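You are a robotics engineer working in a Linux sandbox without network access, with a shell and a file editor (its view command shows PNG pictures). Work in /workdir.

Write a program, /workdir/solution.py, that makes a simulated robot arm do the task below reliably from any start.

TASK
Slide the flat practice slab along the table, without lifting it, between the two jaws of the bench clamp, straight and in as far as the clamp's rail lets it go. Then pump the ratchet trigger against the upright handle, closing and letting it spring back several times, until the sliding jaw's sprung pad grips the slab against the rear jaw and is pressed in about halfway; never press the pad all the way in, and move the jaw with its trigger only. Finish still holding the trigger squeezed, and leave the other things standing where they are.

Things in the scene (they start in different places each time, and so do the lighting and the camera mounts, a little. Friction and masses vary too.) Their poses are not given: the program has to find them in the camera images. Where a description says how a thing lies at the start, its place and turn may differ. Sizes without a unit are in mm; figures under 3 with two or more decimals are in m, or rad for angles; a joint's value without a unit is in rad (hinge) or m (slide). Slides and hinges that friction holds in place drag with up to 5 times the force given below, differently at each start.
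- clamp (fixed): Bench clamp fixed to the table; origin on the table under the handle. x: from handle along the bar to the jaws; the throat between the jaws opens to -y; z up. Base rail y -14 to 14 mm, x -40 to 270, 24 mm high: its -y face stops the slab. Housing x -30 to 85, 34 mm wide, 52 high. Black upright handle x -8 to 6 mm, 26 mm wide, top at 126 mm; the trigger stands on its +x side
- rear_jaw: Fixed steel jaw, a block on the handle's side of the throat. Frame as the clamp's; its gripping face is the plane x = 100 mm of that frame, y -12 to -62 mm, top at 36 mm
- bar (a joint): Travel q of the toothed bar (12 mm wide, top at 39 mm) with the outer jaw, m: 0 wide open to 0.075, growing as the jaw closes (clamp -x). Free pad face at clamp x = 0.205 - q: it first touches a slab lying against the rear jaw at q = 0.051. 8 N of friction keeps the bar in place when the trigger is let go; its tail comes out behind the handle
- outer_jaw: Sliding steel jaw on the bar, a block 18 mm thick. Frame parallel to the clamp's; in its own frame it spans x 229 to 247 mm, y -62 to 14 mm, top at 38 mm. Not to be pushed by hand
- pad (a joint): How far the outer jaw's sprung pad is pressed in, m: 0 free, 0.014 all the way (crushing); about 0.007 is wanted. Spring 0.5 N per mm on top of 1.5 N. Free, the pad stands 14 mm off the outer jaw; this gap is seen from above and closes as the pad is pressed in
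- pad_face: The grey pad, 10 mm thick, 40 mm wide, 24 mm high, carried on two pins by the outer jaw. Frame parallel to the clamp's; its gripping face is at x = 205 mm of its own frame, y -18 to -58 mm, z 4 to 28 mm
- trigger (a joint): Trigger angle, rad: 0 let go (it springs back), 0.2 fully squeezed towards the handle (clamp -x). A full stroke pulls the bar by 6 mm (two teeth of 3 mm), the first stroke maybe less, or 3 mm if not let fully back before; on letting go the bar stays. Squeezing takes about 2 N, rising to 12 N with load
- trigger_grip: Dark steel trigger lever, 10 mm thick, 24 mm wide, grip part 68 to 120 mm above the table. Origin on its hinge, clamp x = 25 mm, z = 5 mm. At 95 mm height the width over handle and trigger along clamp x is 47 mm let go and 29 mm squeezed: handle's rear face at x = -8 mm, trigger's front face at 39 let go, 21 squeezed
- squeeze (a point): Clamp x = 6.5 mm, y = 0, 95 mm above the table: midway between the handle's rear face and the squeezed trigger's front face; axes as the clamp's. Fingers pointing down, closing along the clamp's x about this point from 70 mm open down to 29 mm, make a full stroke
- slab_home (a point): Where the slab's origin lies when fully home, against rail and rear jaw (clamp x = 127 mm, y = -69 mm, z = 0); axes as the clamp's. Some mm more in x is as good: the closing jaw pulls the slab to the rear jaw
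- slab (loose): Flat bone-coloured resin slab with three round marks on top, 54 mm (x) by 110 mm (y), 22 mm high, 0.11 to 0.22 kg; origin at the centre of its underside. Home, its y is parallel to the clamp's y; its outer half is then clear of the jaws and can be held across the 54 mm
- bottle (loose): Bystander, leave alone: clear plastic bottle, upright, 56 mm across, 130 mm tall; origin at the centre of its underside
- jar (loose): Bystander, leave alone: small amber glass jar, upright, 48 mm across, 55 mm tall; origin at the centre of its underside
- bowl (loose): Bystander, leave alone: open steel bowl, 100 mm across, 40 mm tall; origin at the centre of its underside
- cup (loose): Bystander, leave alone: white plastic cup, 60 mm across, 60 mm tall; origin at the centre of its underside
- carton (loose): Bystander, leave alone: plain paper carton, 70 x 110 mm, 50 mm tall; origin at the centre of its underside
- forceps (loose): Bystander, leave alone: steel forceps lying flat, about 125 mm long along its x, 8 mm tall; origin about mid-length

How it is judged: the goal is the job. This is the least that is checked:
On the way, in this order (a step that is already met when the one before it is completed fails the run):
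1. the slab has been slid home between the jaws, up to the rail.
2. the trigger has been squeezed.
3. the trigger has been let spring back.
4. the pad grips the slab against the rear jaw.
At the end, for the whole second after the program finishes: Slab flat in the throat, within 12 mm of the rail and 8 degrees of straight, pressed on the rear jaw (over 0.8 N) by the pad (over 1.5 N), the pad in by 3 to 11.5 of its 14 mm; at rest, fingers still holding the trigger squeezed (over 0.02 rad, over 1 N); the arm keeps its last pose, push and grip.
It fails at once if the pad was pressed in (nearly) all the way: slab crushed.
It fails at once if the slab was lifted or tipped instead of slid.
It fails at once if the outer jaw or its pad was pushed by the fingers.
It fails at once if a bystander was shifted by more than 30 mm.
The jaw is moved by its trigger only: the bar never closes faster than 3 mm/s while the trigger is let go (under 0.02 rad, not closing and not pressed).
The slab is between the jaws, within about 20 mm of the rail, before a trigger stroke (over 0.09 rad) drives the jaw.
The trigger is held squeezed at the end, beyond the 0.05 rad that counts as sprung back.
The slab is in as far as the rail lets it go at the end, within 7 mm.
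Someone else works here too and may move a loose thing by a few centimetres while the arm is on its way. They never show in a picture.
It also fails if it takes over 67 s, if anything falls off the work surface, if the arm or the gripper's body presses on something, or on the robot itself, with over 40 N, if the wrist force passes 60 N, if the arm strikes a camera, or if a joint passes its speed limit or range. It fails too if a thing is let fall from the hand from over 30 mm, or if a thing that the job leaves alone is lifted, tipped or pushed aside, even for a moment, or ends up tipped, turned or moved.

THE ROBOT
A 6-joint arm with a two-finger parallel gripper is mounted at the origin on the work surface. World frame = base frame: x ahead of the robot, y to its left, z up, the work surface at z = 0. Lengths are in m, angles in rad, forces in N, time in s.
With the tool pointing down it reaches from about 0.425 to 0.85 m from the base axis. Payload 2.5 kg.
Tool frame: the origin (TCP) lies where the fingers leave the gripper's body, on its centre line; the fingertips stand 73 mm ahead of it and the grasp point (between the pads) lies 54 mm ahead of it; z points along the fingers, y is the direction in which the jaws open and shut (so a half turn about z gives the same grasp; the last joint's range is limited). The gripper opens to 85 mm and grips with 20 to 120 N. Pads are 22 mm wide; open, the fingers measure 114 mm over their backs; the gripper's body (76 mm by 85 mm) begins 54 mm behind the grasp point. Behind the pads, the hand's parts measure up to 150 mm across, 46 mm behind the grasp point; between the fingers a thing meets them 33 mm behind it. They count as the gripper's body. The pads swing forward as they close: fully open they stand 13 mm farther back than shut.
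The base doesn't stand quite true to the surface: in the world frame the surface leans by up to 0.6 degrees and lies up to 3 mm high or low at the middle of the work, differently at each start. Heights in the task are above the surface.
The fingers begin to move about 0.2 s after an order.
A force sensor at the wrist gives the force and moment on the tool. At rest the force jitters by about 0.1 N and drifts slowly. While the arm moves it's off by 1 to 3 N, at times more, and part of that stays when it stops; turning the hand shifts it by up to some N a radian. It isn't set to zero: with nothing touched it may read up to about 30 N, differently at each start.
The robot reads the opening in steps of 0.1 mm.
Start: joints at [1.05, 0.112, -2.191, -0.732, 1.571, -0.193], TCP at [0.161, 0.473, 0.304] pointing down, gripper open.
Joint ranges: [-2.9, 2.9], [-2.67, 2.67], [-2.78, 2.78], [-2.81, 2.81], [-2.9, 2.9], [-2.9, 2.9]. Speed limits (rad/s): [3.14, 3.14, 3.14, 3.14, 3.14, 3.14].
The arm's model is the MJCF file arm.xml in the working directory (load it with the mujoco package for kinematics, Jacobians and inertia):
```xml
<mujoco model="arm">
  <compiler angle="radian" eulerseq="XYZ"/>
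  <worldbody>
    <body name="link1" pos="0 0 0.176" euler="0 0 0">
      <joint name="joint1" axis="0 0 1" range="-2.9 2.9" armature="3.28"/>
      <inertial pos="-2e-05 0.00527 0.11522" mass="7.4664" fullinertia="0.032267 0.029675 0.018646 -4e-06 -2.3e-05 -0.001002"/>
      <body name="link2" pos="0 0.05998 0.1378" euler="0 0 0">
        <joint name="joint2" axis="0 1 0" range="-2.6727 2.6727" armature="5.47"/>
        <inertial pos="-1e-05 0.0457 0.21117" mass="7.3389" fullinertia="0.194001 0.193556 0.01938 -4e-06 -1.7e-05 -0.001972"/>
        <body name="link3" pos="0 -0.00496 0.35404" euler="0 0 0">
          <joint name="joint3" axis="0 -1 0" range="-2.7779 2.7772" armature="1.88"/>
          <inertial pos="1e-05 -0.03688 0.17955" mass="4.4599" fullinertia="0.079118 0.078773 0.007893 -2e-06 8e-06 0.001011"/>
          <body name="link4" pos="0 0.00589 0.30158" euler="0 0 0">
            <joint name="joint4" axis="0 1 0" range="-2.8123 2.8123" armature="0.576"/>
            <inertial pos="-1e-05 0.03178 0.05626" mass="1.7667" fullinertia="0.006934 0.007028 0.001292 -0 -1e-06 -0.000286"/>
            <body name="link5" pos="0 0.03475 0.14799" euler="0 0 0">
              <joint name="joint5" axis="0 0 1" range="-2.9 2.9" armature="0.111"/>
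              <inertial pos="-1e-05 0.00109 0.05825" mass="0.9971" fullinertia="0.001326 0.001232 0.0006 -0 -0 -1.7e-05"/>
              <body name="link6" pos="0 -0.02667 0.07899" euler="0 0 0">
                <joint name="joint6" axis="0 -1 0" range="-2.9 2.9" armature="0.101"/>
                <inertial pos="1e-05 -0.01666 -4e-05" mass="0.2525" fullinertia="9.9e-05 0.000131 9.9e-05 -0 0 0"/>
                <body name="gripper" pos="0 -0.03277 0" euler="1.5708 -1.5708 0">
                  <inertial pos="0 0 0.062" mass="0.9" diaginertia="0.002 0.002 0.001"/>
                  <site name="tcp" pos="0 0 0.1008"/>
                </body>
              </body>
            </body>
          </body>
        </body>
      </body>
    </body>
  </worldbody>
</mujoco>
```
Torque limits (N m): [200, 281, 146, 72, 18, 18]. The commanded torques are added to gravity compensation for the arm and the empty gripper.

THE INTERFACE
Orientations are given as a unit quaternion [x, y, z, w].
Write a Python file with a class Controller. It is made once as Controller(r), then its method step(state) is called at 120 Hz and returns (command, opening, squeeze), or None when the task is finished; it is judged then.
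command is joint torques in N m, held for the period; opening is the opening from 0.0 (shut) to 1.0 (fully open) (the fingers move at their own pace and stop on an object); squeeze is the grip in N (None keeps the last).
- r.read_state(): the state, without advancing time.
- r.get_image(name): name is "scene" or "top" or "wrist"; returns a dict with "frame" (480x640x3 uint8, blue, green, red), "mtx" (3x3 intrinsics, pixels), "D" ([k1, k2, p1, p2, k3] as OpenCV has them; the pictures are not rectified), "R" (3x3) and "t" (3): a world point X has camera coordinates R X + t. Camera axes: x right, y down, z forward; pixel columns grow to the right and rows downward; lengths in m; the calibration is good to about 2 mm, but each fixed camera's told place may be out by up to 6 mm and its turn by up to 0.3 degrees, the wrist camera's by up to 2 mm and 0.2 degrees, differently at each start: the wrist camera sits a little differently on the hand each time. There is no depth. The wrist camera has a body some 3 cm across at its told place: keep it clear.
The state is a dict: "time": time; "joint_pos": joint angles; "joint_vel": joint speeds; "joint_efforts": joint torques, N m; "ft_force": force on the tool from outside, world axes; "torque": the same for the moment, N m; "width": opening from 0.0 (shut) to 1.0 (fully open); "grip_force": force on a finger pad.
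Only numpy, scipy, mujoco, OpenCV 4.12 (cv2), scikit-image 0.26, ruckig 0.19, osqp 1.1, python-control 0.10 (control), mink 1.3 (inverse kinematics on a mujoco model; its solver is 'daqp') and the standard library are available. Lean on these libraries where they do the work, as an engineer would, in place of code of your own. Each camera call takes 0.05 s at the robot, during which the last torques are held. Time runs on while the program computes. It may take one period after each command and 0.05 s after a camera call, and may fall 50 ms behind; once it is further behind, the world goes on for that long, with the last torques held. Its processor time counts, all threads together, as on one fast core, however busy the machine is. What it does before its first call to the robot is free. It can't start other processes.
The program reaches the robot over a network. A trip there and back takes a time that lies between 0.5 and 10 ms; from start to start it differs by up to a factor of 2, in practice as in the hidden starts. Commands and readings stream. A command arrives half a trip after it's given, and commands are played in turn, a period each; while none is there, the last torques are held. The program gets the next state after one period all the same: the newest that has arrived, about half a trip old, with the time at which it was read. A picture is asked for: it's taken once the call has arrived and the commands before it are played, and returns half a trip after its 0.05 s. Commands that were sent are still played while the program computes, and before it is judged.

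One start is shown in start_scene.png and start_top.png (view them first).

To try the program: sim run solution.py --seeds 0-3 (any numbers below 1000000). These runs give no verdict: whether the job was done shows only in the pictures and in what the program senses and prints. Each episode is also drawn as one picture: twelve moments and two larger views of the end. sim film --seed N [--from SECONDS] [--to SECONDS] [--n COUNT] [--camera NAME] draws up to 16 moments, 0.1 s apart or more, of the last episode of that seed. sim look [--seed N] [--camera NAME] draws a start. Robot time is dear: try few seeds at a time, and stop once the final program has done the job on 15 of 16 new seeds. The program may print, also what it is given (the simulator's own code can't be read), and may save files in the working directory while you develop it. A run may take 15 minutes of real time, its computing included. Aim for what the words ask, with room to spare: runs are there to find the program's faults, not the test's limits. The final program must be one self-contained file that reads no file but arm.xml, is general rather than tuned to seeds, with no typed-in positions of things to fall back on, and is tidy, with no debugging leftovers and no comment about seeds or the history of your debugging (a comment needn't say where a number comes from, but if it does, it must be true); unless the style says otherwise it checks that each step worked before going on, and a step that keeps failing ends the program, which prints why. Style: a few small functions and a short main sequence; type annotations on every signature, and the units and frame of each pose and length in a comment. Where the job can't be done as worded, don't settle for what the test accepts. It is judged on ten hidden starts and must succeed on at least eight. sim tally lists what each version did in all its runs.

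View /workdir/start_scene.png

View /workdir/start_top.png

```bash
cd /workdir; ls -la; sim --help; sim run --help; sim look --help; sim film --help; nproc
```

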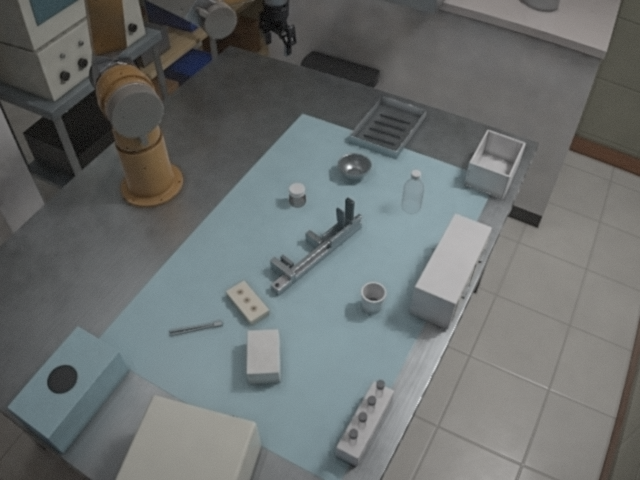

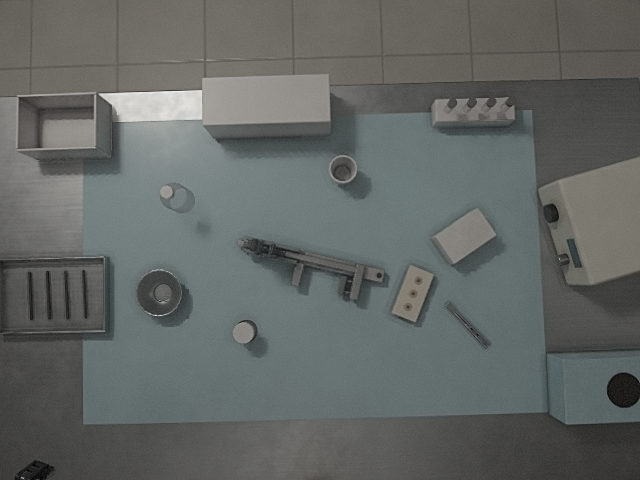

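```text
total 752
drwxr-xr-x  3 agent agent   4096 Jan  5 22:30 .
drwxr-xr-x 23 root  root    4096 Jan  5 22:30 ..
-rw-r--r--  1 agent agent   2103 Jan  1  1970 arm.xml
drwxr-xr-x  2 agent agent   4096 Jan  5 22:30 pics
-rw-r--r--  1 agent agent 377862 Jan  1  1970 start_scene.png
-rw-r--r--  1 agent agent 372119 Jan  1  1970 start_top.png
usage: sim [-h] {run,look,film,tally} ...

positional arguments:
  {run,look,film,tally}

options:
  -h, --help            show this help message and exit
usage: sim run [-h] [--seeds SEEDS] [--film] program

positional arguments:
  program

options:
  -h, --help     show this help message and exit
  --seeds SEEDS
  --film
usage: sim look [-h] [--seed SEED] [--camera CAMERA]

options:
  -h, --help       show this help message and exit
  --seed SEED
  --camera CAMERA
usage: sim film [-h] [--seed SEED] [--from START] [--to STOP] [--n N]
                [--camera CAMERA]

options:
  -h, --help       show this help message and exit
  --seed SEED
  --from START
  --to STOP
  --n N
  --camera CAMERA
4
```

```bash
cd /workdir; for s in 0 1 2 3 4 5 6 7 8 9 10 11; do sim look --seed $s --camera top; done; sim look --seed 0 --camera wrist; ls pics; sim tally
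```

```text
picture: /workdir/pics/look_1.png
picture: /workdir/pics/look_2.png
picture: /workdir/pics/look_3.png
picture: /workdir/pics/look_4.png
picture: /workdir/pics/look_5.png
picture: /workdir/pics/look_6.png
picture: /workdir/pics/look_7.png
picture: /workdir/pics/look_8.png
picture: /workdir/pics/look_9.png
picture: /workdir/pics/look_10.png
picture: /workdir/pics/look_11.png
picture: /workdir/pics/look_12.png
picture: /workdir/pics/look_13.png
look_1.png
look_10.png
look_11.png
look_12.png
look_13.png
look_2.png
look_3.png
look_4.png
look_5.png
look_6.png
look_7.png
look_8.png
look_9.png
no runs yet
```

```bash
cd /workdir; python -c "
import cv2,numpy as np
im=[cv2.imread(f'pics/look_{i}.png') for i in range(1,13)]
print(im[0].shape)
im=[i[60:450,60:580] for i in im]
cv2.imwrite('m1.png',np.vstack([np.hstack(im[i:i+3]) for i in (0,3)]))
cv2.imwrite('m2.png',np.vstack([np.hstack(im[i:i+3]) for i in (6,9)]))
"
```

View /workdir/m1.png

View /workdir/m2.png

View /workdir/pics/look_13.png

```text
(480, 640, 3)
```

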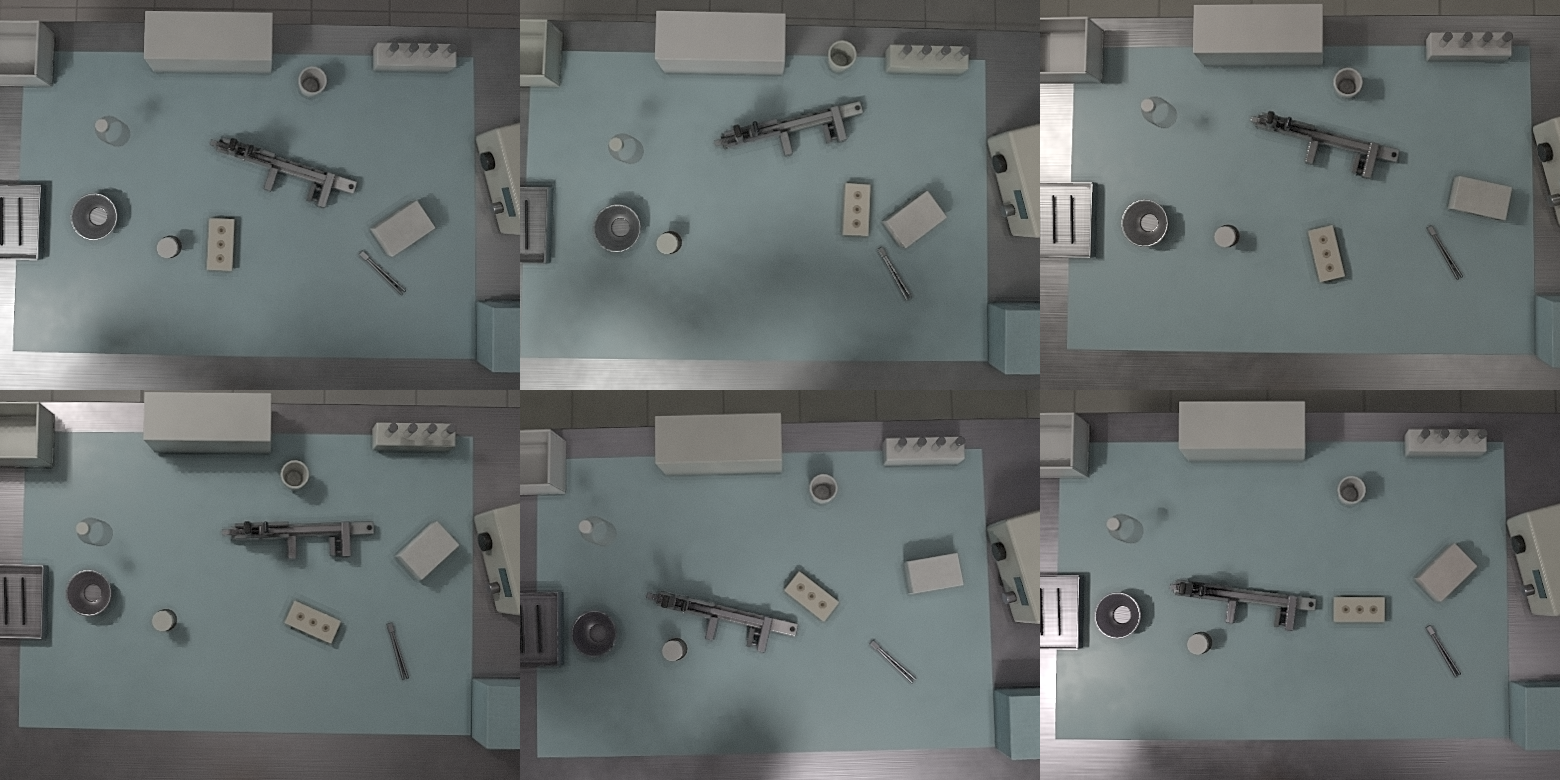

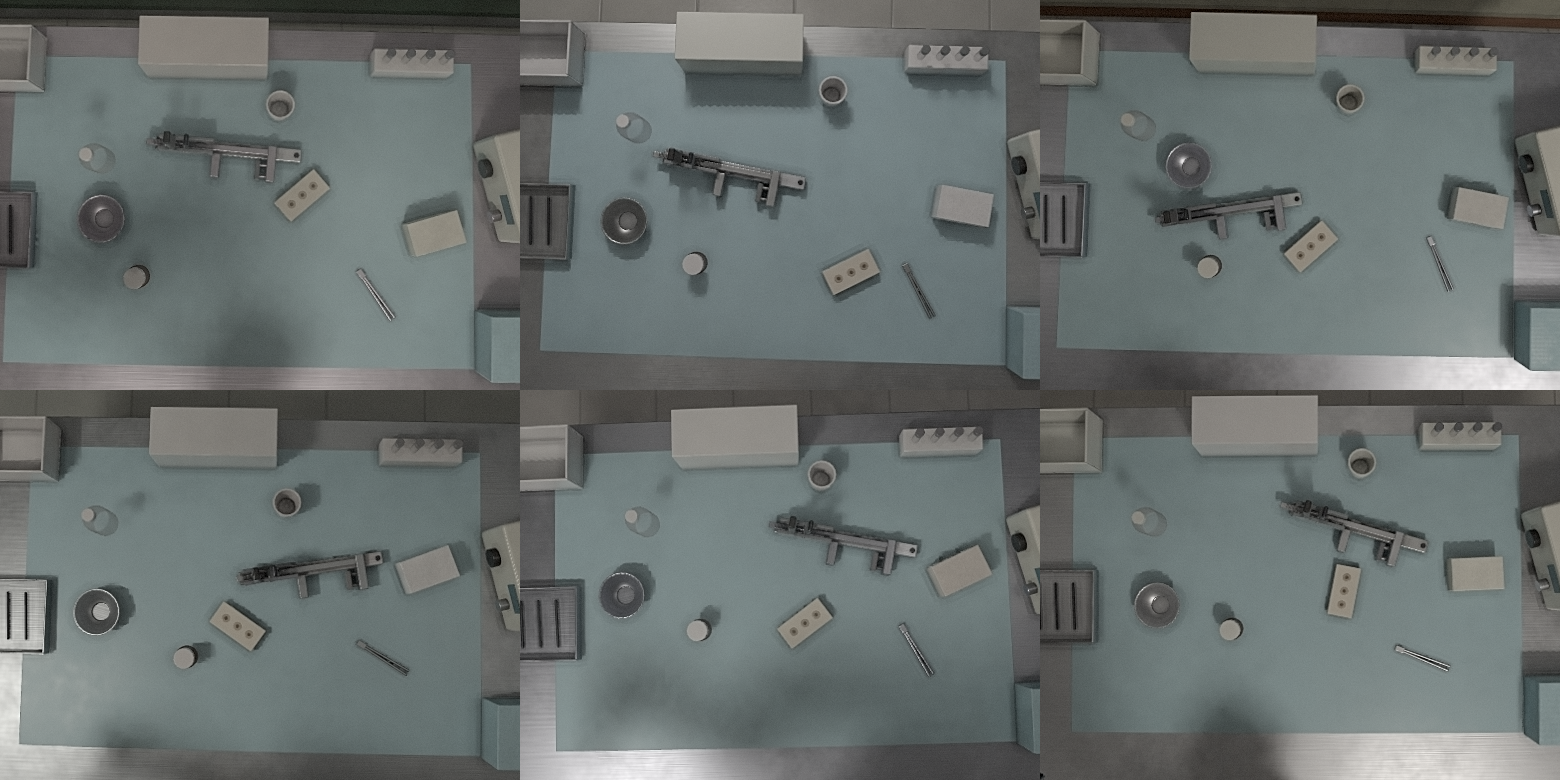

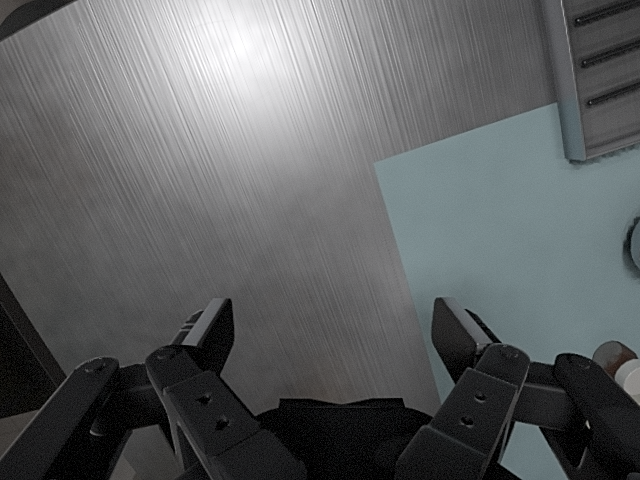

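```bash
cd /workdir; mkdir -p data; cat > probe.py <<'E'
import numpy as np, pickle, time, mujoco
np.set_printoptions(precision=4,suppress=True)
class Controller:
    def __init__(s,r):
        s.r=r
    def step(s,st):
        d={n:s.r.get_image(n) for n in ('top','scene','wrist')}
        d['st']=st
        pickle.dump(d,open(f'data/p_{int(abs(d["top"]["t"][0])*1e7)}.pkl','wb'))
        print(st)
        for n in ('top','scene','wrist'):
            i=d[n];print(n,i['mtx'],i['D'],i['R'],-np.array(i['R']).T@i['t'])
        m=mujoco.MjModel.from_xml_path('arm.xml');D=mujoco.MjData(m);D.qpos[:]=st['joint_pos'];mujoco.mj_forward(m,D)
        R=D.site_xmat[0].reshape(3,3);p=D.site_xpos[0]
        print(R,p);print('cam in tool',R.T@(-i['R'].T@i['t']-p),R.T@i['R'].T)
        return None
E
sim run probe.py --seeds 0; ls data; sim tally
```

```text
seed 0: ran (1.47 s)
  peaks (forces smoothed over 0.04 s; joint_speed as a share of its limit): {'wrist_N': 1.3, 'joint_speed': 0.03}
  printed:
    {'time': 0.0, 'joint_pos': array([ 1.0505,  0.1163, -2.1983, -0.7269,  1.5708, -0.1925]), 'joint_vel': array([ 0.001 , -0.0006, -0.0021, -0.0009, -0.0017, -0.0001]), 'joint_efforts': array([ -0.014 , -25.4204,  20.193 ,  -6.0979,  -0.0045,   0.0026]), 'ft_force': array([ 2.8483,  5.4151, -9.0665]), 'torque': array([ 0.1394, -0.1727, -0.0581]), 'grip_force': 0.0, 'width': 0.9997189695550351}
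    top [[566.4986   0.     321.176 ]
     [  0.     566.4986 236.7459]
     [  0.       0.       1.    ]] [-0.0373  0.      0.      0.      0.    ] [[ 0.0111 -0.9999 -0.0066]
     [-0.998  -0.0107 -0.0628]
     [ 0.0627  0.0073 -0.998 ]] [ 0.5283 -0.0411  1.2386]
    scene [[581.587    0.     322.5339]
     [  0.     581.587  250.5722]
     [  0.       0.       1.    ]] [-0.1944  0.      0.      0.      0.    ] [[ 0.8742  0.4856  0.0055]
     [ 0.3691 -0.6571 -0.6572]
     [-0.3155  0.5765 -0.7537]] [ 1.043  -0.8606  1.1597]
    wrist [[336.9084   0.     322.1713]
     [  0.     336.9084 240.3283]
     [  0.       0.       1.    ]] [-0.0646  0.      0.      0.      0.    ] [[ 0.9468 -0.3217 -0.0027]
     [-0.3069 -0.9057  0.2924]
     [-0.0965 -0.276  -0.9563]] [0.1787 0.5393 0.3666]
    [[ 0.3219  0.9467 -0.0084]
     [ 0.9466 -0.322  -0.0147]
     [-0.0166 -0.0033 -0.9999]] [0.1592 0.4703 0.2972]
    cam in tool [ 0.0704 -0.004  -0.0706] [[ 0.0003 -0.961  -0.2764]
     [ 1.      0.0001  0.0006]
     [-0.0006 -0.2764  0.961 ]]
1 run
p_387644.pkl
version 1, probe.py: 1 runs, on seeds 0; peak wrist force 1 N, highest fall 0 mm, largest shift of a thing to be left alone 0 mm
The program as it stands hasn't run.
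```

```bash
cd /workdir; mkdir -p looks; for i in $(seq 1 12); do cp pics/look_$i.png looks/$((i-1)).png; done; time for s in $(seq 12 59); do f=$(sim look --seed $s --camera top | awk '{print $2}'); cp $f looks/$s.png; done
python -c "
import cv2,numpy as np
o=[]
for s in (0,1,4,6,7,10):
    im=cv2.imread(f'looks/{s}.png')[60:450,60:580]
    f=cv2.GaussianBlur(im.astype(np.float32),(0,0),1)
    t=((f[...,0]+f[...,1])/2-f[...,2])/(f.mean(2)+10)
    o.append(cv2.applyColorMap(np.clip((t+0.2)*500,0,255).astype(np.uint8),cv2.COLORMAP_TURBO))
cv2.imwrite('m1.png',np.vstack([np.hstack(o[i:i+3]) for i in (0,3)]))
cv2.imwrite('m2.png',cv2.resize(cv2.imread('looks/0.png')[170:350,200:440],None,fx=5,fy=5,interpolation=cv2.INTER_CUBIC))
"
```

View /workdir/m1.png

View /workdir/m2.png

```text

real	1m36.403s
user	0m1.550s
sys	0m0.408s
```

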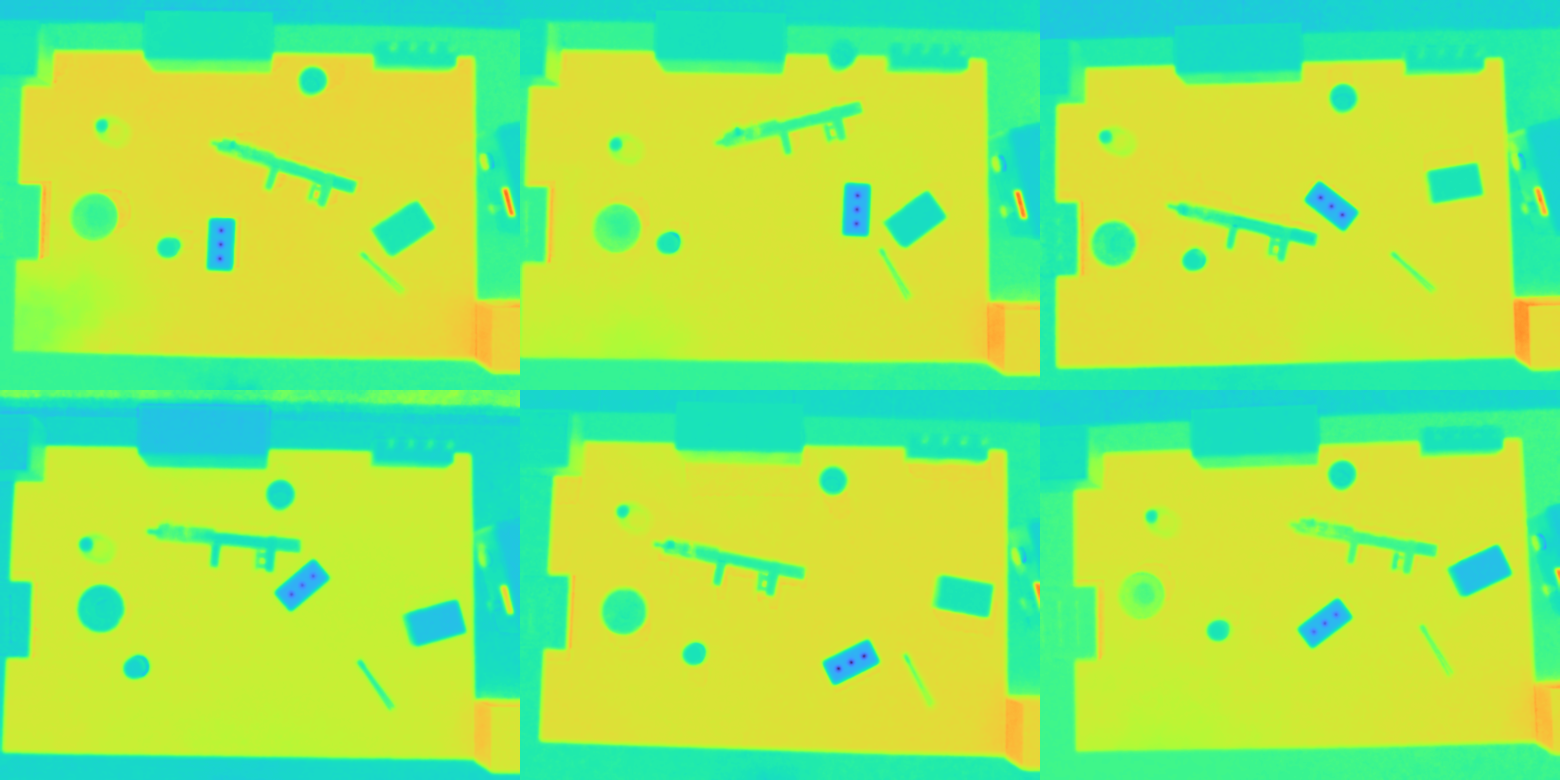

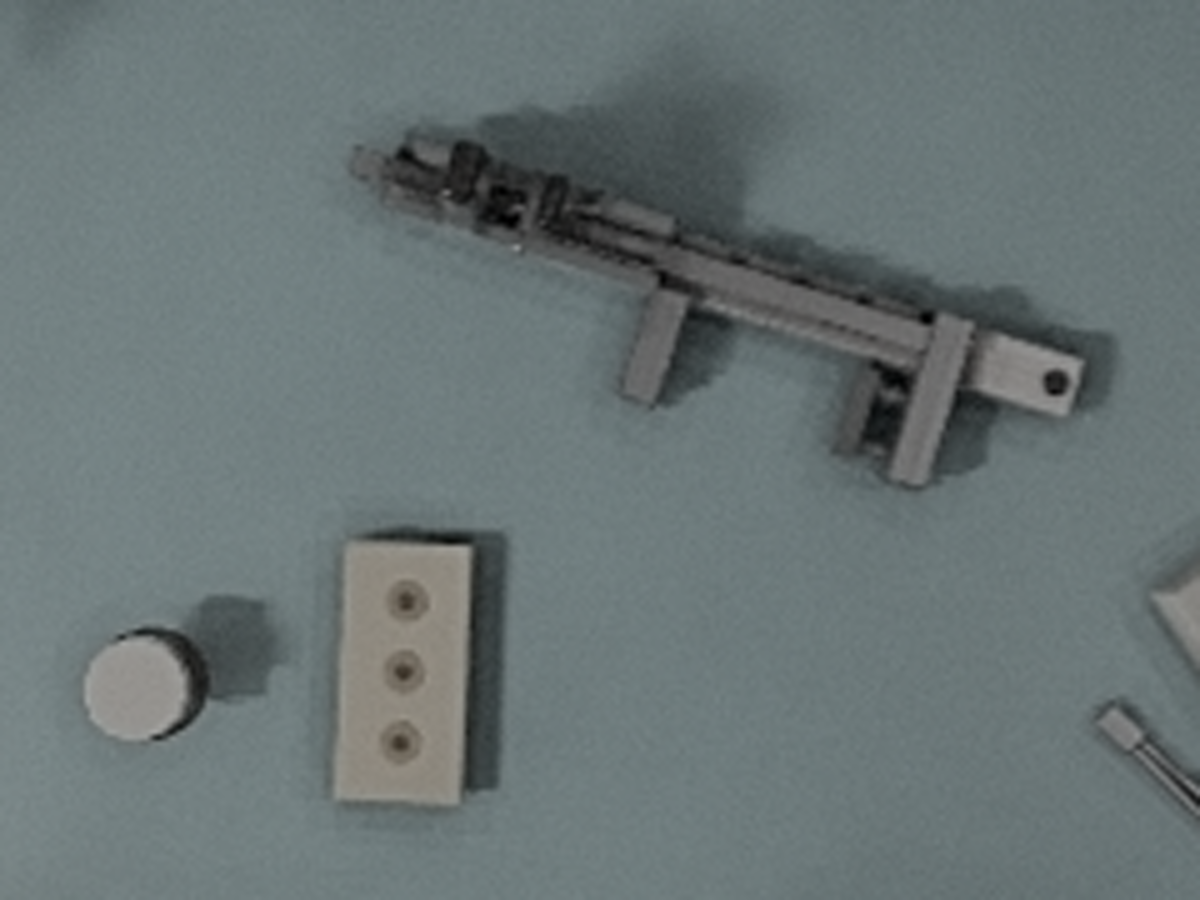

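```bash
cd /workdir; cat > coarse.py <<'E'
import numpy as np, cv2
from scipy import ndimage
CELL=0.002
MAP_LO=np.array([0.16,-0.56]); MAP_SHAPE=(400,560)
def rot(a): return np.array([[np.cos(a),-np.sin(a)],[np.sin(a),np.cos(a)]])
def project(img,P):
    c=P@img['R'].T+img['t']
    n=c[...,:2]/np.maximum(c[...,2:],1e-3)
    k1,k2,p1,p2,k3=img['D']; x,y=n[...,0],n[...,1]; r2=np.minimum(x*x+y*y,2.5)
    g=1+r2*(k1+r2*(k2+r2*k3))
    d=np.stack([x*g+2*p1*x*y+p2*(r2+2*x*x),y*g+p1*(r2+2*y*y)+2*p2*x*y],-1)
    return d*np.diag(img['mtx'])[:2]+img['mtx'][:2,2]
GRID=np.stack(np.indices(MAP_SHAPE),-1)*CELL+MAP_LO
def plan_view(img,z):
    uv=project(img,np.dstack([GRID,np.full(MAP_SHAPE,z)])).astype(np.float32)
    return cv2.remap(img['frame'],uv,None,cv2.INTER_LINEAR).astype(np.float32)
def teal(f): return ((f[...,0]+f[...,1])/2-f[...,2])/(f.mean(2)+10)
def off_mat(view):
    t=teal(cv2.GaussianBlur(view,(0,0),1))
    small=np.clip(t[::4,::4]*500+100,0,255).astype(np.uint8)
    mat=ndimage.percentile_filter(small[::2,::2],70,size=13)
    mat=(cv2.resize(mat.astype(np.float32),t.shape[::-1])-100)/500
    typ=np.percentile(t,75)
    return np.maximum(mat,typ-0.05)-t
FOOT=[(-40,270,-14,14),(-30,85,-17,17),(86,100,-62,-12),(229,247,-62,14),(205,215,-58,-18)]
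def inside(P,boxes):
    m=np.zeros(P.shape[:-1],bool)
    for b in np.array(boxes)/1e3: m|=(P[...,0]>b[0])&(P[...,0]<b[1])&(P[...,1]>b[2])&(P[...,1]<b[3])
    return m
def find_clamp(off):
    f=cv2.resize(np.clip(off/0.12,0,1),None,fx=.5,fy=.5,interpolation=cv2.INTER_AREA).astype(np.float32)
    g=(np.stack(np.indices((91,91)),-1)-45)*2*CELL; mid=np.array([.115,0])
    best=(-1e9,)
    for a in np.radians(np.arange(0,360,4)):
        m=inside(g@rot(a)+mid,FOOT); ring=cv2.dilate(m.astype(np.uint8),np.ones((9,9)))>m
        s=cv2.matchTemplate(f,(m/m.sum()-ring/ring.sum()).astype(np.float32),cv2.TM_CCORR)
        ij=np.unravel_index(s.argmax(),s.shape)
        if s[ij]>best[0]: best=(s[ij],np.r_[MAP_LO+(np.array(ij)+45.25)*2*CELL-rot(a)@mid,a])
    return best
E
cat > survey.py <<'E'
from coarse import *
import pickle,time
np.set_printoptions(precision=3,suppress=True)
ref=pickle.load(open('data/p_387644.pkl','rb'))['top']
def feat(i): return cv2.GaussianBlur(teal(i.astype(np.float32)),(0,0),3)
mask=np.full((480,640),255,np.uint8);mask[135:380,115:520]=0;mask[:95]=0
out=[];ims={}
for s in range(60):
    im=cv2.imread(f'looks/{s}.png')
    H=np.eye(3,dtype=np.float32)
    for k in (41,5):
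        _,H=cv2.findTransformECC(feat(ref['frame']),feat(im),H,cv2.MOTION_HOMOGRAPHY,(3,40,1e-5),mask,k)
    img=dict(ref,frame=cv2.warpPerspective(im,H,(640,480),flags=cv2.INTER_CUBIC|cv2.WARP_INVERSE_MAP,borderMode=cv2.BORDER_REPLICATE));ims[s]=img
    t=time.process_time();v=plan_view(img,.025);off=off_mat(v);sc,c=find_clamp(off);t=time.process_time()-t
    home=c[:2]+rot(c[2])@[.127,-.069]
    print(s,round(sc,2),c[:2],np.degrees(c[2]).round(),'home r',np.hypot(*home).round(3),'handle r',np.hypot(*c[:2]).round(3),round(t,2))
    v=v.astype(np.uint8);v[off>.045,2]=200;v[inside((GRID-c[:2])@rot(c[2]),FOOT),1]=255
    out.append(cv2.resize(v[::-1,::-1],None,fx=.55,fy=.55,interpolation=cv2.INTER_AREA))
pickle.dump(ims,open('data/looks.pkl','wb'))
cv2.imwrite('m1.png',np.vstack([np.hstack(out[i:i+6]) for i in range(0,30,6)]))
cv2.imwrite('m2.png',np.vstack([np.hstack(out[i:i+6]) for i in range(30,60,6)]))
E
python survey.py
```

View /workdir/m1.png

View /workdir/m2.png

```text
0 0.65 [0.665 0.022] 252.0 home r 0.565 handle r 0.665 0.17
1 0.54 [0.697 0.041] 284.0 home r 0.668 handle r 0.698 0.17
2 0.58 [0.701 0.053] 256.0 home r 0.606 handle r 0.703 0.17
3 0.62 [0.657 0.024] 272.0 home r 0.602 handle r 0.657 0.17
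4 0.64 [0.549 0.193] 256.0 home r 0.459 handle r 0.582 0.17
5 0.59 [0.545 0.199] 264.0 home r 0.47 handle r 0.58 0.17
6 0.54 [0.693 0.147] 264.0 home r 0.612 handle r 0.709 0.17
7 0.6 [0.641 0.206] 260.0 home r 0.559 handle r 0.673 0.17
8 0.57 [0.513 0.242] 280.0 home r 0.479 handle r 0.567 0.17
9 0.59 [ 0.593 -0.006] 280.0 home r 0.565 handle r 0.593 0.17
10 0.5 [ 0.693 -0.035] 256.0 home r 0.612 handle r 0.694 0.17
11 0.61 [ 0.709 -0.026] 252.0 home r 0.616 handle r 0.709 0.17
12 0.62 [0.525 0.15 ] 260.0 home r 0.437 handle r 0.546 0.17
13 0.46 [0.681 0.174] 260.0 home r 0.594 handle r 0.703 0.17
14 0.53 [0.693 0.022] 280.0 home r 0.657 handle r 0.693 0.17
15 0.5 [0.609 0.106] 252.0 home r 0.504 handle r 0.618 0.17
16 0.57 [ 0.661 -0.013] 264.0 home r 0.594 handle r 0.661 0.17
17 0.44 [0.649 0.091] 264.0 home r 0.568 handle r 0.655 0.17
18 0.54 [0.701 0.099] 264.0 home r 0.619 handle r 0.708 0.17
19 0.48 [0.665 0.113] 256.0 home r 0.567 handle r 0.674 0.17
20 0.6 [0.681 0.024] 268.0 home r 0.616 handle r 0.681 0.17
21 0.52 [0.681 0.045] 256.0 home r 0.586 handle r 0.682 0.17
22 0.48 [0.641 0.108] 272.0 home r 0.577 handle r 0.65 0.17
23 0.6 [0.693 0.049] 256.0 home r 0.598 handle r 0.695 0.16
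24 0.6 [0.697 0.032] 268.0 home r 0.63 handle r 0.698 0.17
25 0.5 [0.677 0.071] 264.0 home r 0.597 handle r 0.681 0.17
26 0.51 [ 0.681 -0.005] 276.0 home r 0.641 handle r 0.681 0.17
27 0.57 [0.593 0.083] 264.0 home r 0.512 handle r 0.599 0.17
28 0.59 [0.661 0.234] 252.0 home r 0.572 handle r 0.701 0.17
29 0.58 [0.525 0.13 ] 260.0 home r 0.435 handle r 0.541 0.17
30 0.54 [ 0.565 -0.   ] 272.0 home r 0.517 handle r 0.565 0.17
31 0.64 [0.681 0.076] 268.0 home r 0.61 handle r 0.685 0.17
32 0.63 [0.661 0.183] 264.0 home r 0.583 handle r 0.686 0.17
33 0.65 [0.693 0.094] 260.0 home r 0.603 handle r 0.699 0.17
34 0.43 [0.605 0.219] 276.0 home r 0.556 handle r 0.644 0.17
35 0.43 [0.705 0.017] 284.0 home r 0.68 handle r 0.705 0.17
36 0.43 [0.709 0.031] 264.0 home r 0.633 handle r 0.71 0.17
37 0.56 [0.625 0.163] 276.0 home r 0.57 handle r 0.646 0.17
38 0.46 [0.625 0.176] 272.0 home r 0.562 handle r 0.649 0.11
39 0.51 [ 0.701 -0.018] 260.0 home r 0.625 handle r 0.701 0.11
40 0.51 [0.541 0.209] 256.0 home r 0.455 handle r 0.58 0.11
41 0.53 [0.601 0.198] 280.0 home r 0.558 handle r 0.633 0.12
42 0.46 [0.689 0.135] 276.0 home r 0.634 handle r 0.702 0.12
43 0.6 [0.625 0.022] 280.0 home r 0.59 handle r 0.625 0.11
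44 0.58 [0.569 0.137] 284.0 home r 0.533 handle r 0.585 0.11
45 0.6 [0.693 0.142] 280.0 home r 0.647 handle r 0.707 0.12
46 0.59 [0.649 0.156] 272.0 home r 0.585 handle r 0.667 0.12
47 0.57 [0.633 0.141] 256.0 home r 0.536 handle r 0.648 0.11
48 0.55 [0.705 0.087] 276.0 home r 0.651 handle r 0.71 0.12
49 0.52 [0.653 0.076] 272.0 home r 0.591 handle r 0.657 0.12
50 0.6 [0.621 0.189] 284.0 home r 0.587 handle r 0.649 0.11
51 0.57 [0.669 0.118] 260.0 home r 0.579 handle r 0.679 0.16
52 0.59 [0.645 0.054] 252.0 home r 0.542 handle r 0.647 0.16
53 0.62 [0.605 0.097] 284.0 home r 0.571 handle r 0.613 0.16
54 0.43 [0.573 0.172] 272.0 home r 0.51 handle r 0.598 0.16
55 0.64 [0.677 0.018] 260.0 home r 0.595 handle r 0.677 0.16
56 0.58 [0.649 0.071] 276.0 home r 0.597 handle r 0.653 0.16
57 0.62 [0.665 0.043] 264.0 home r 0.588 handle r 0.666 0.17
58 0.45 [0.665 0.234] 260.0 home r 0.588 handle r 0.705 0.16
59 0.53 [0.705 0.111] 264.0 home r 0.623 handle r 0.714 0.16
```

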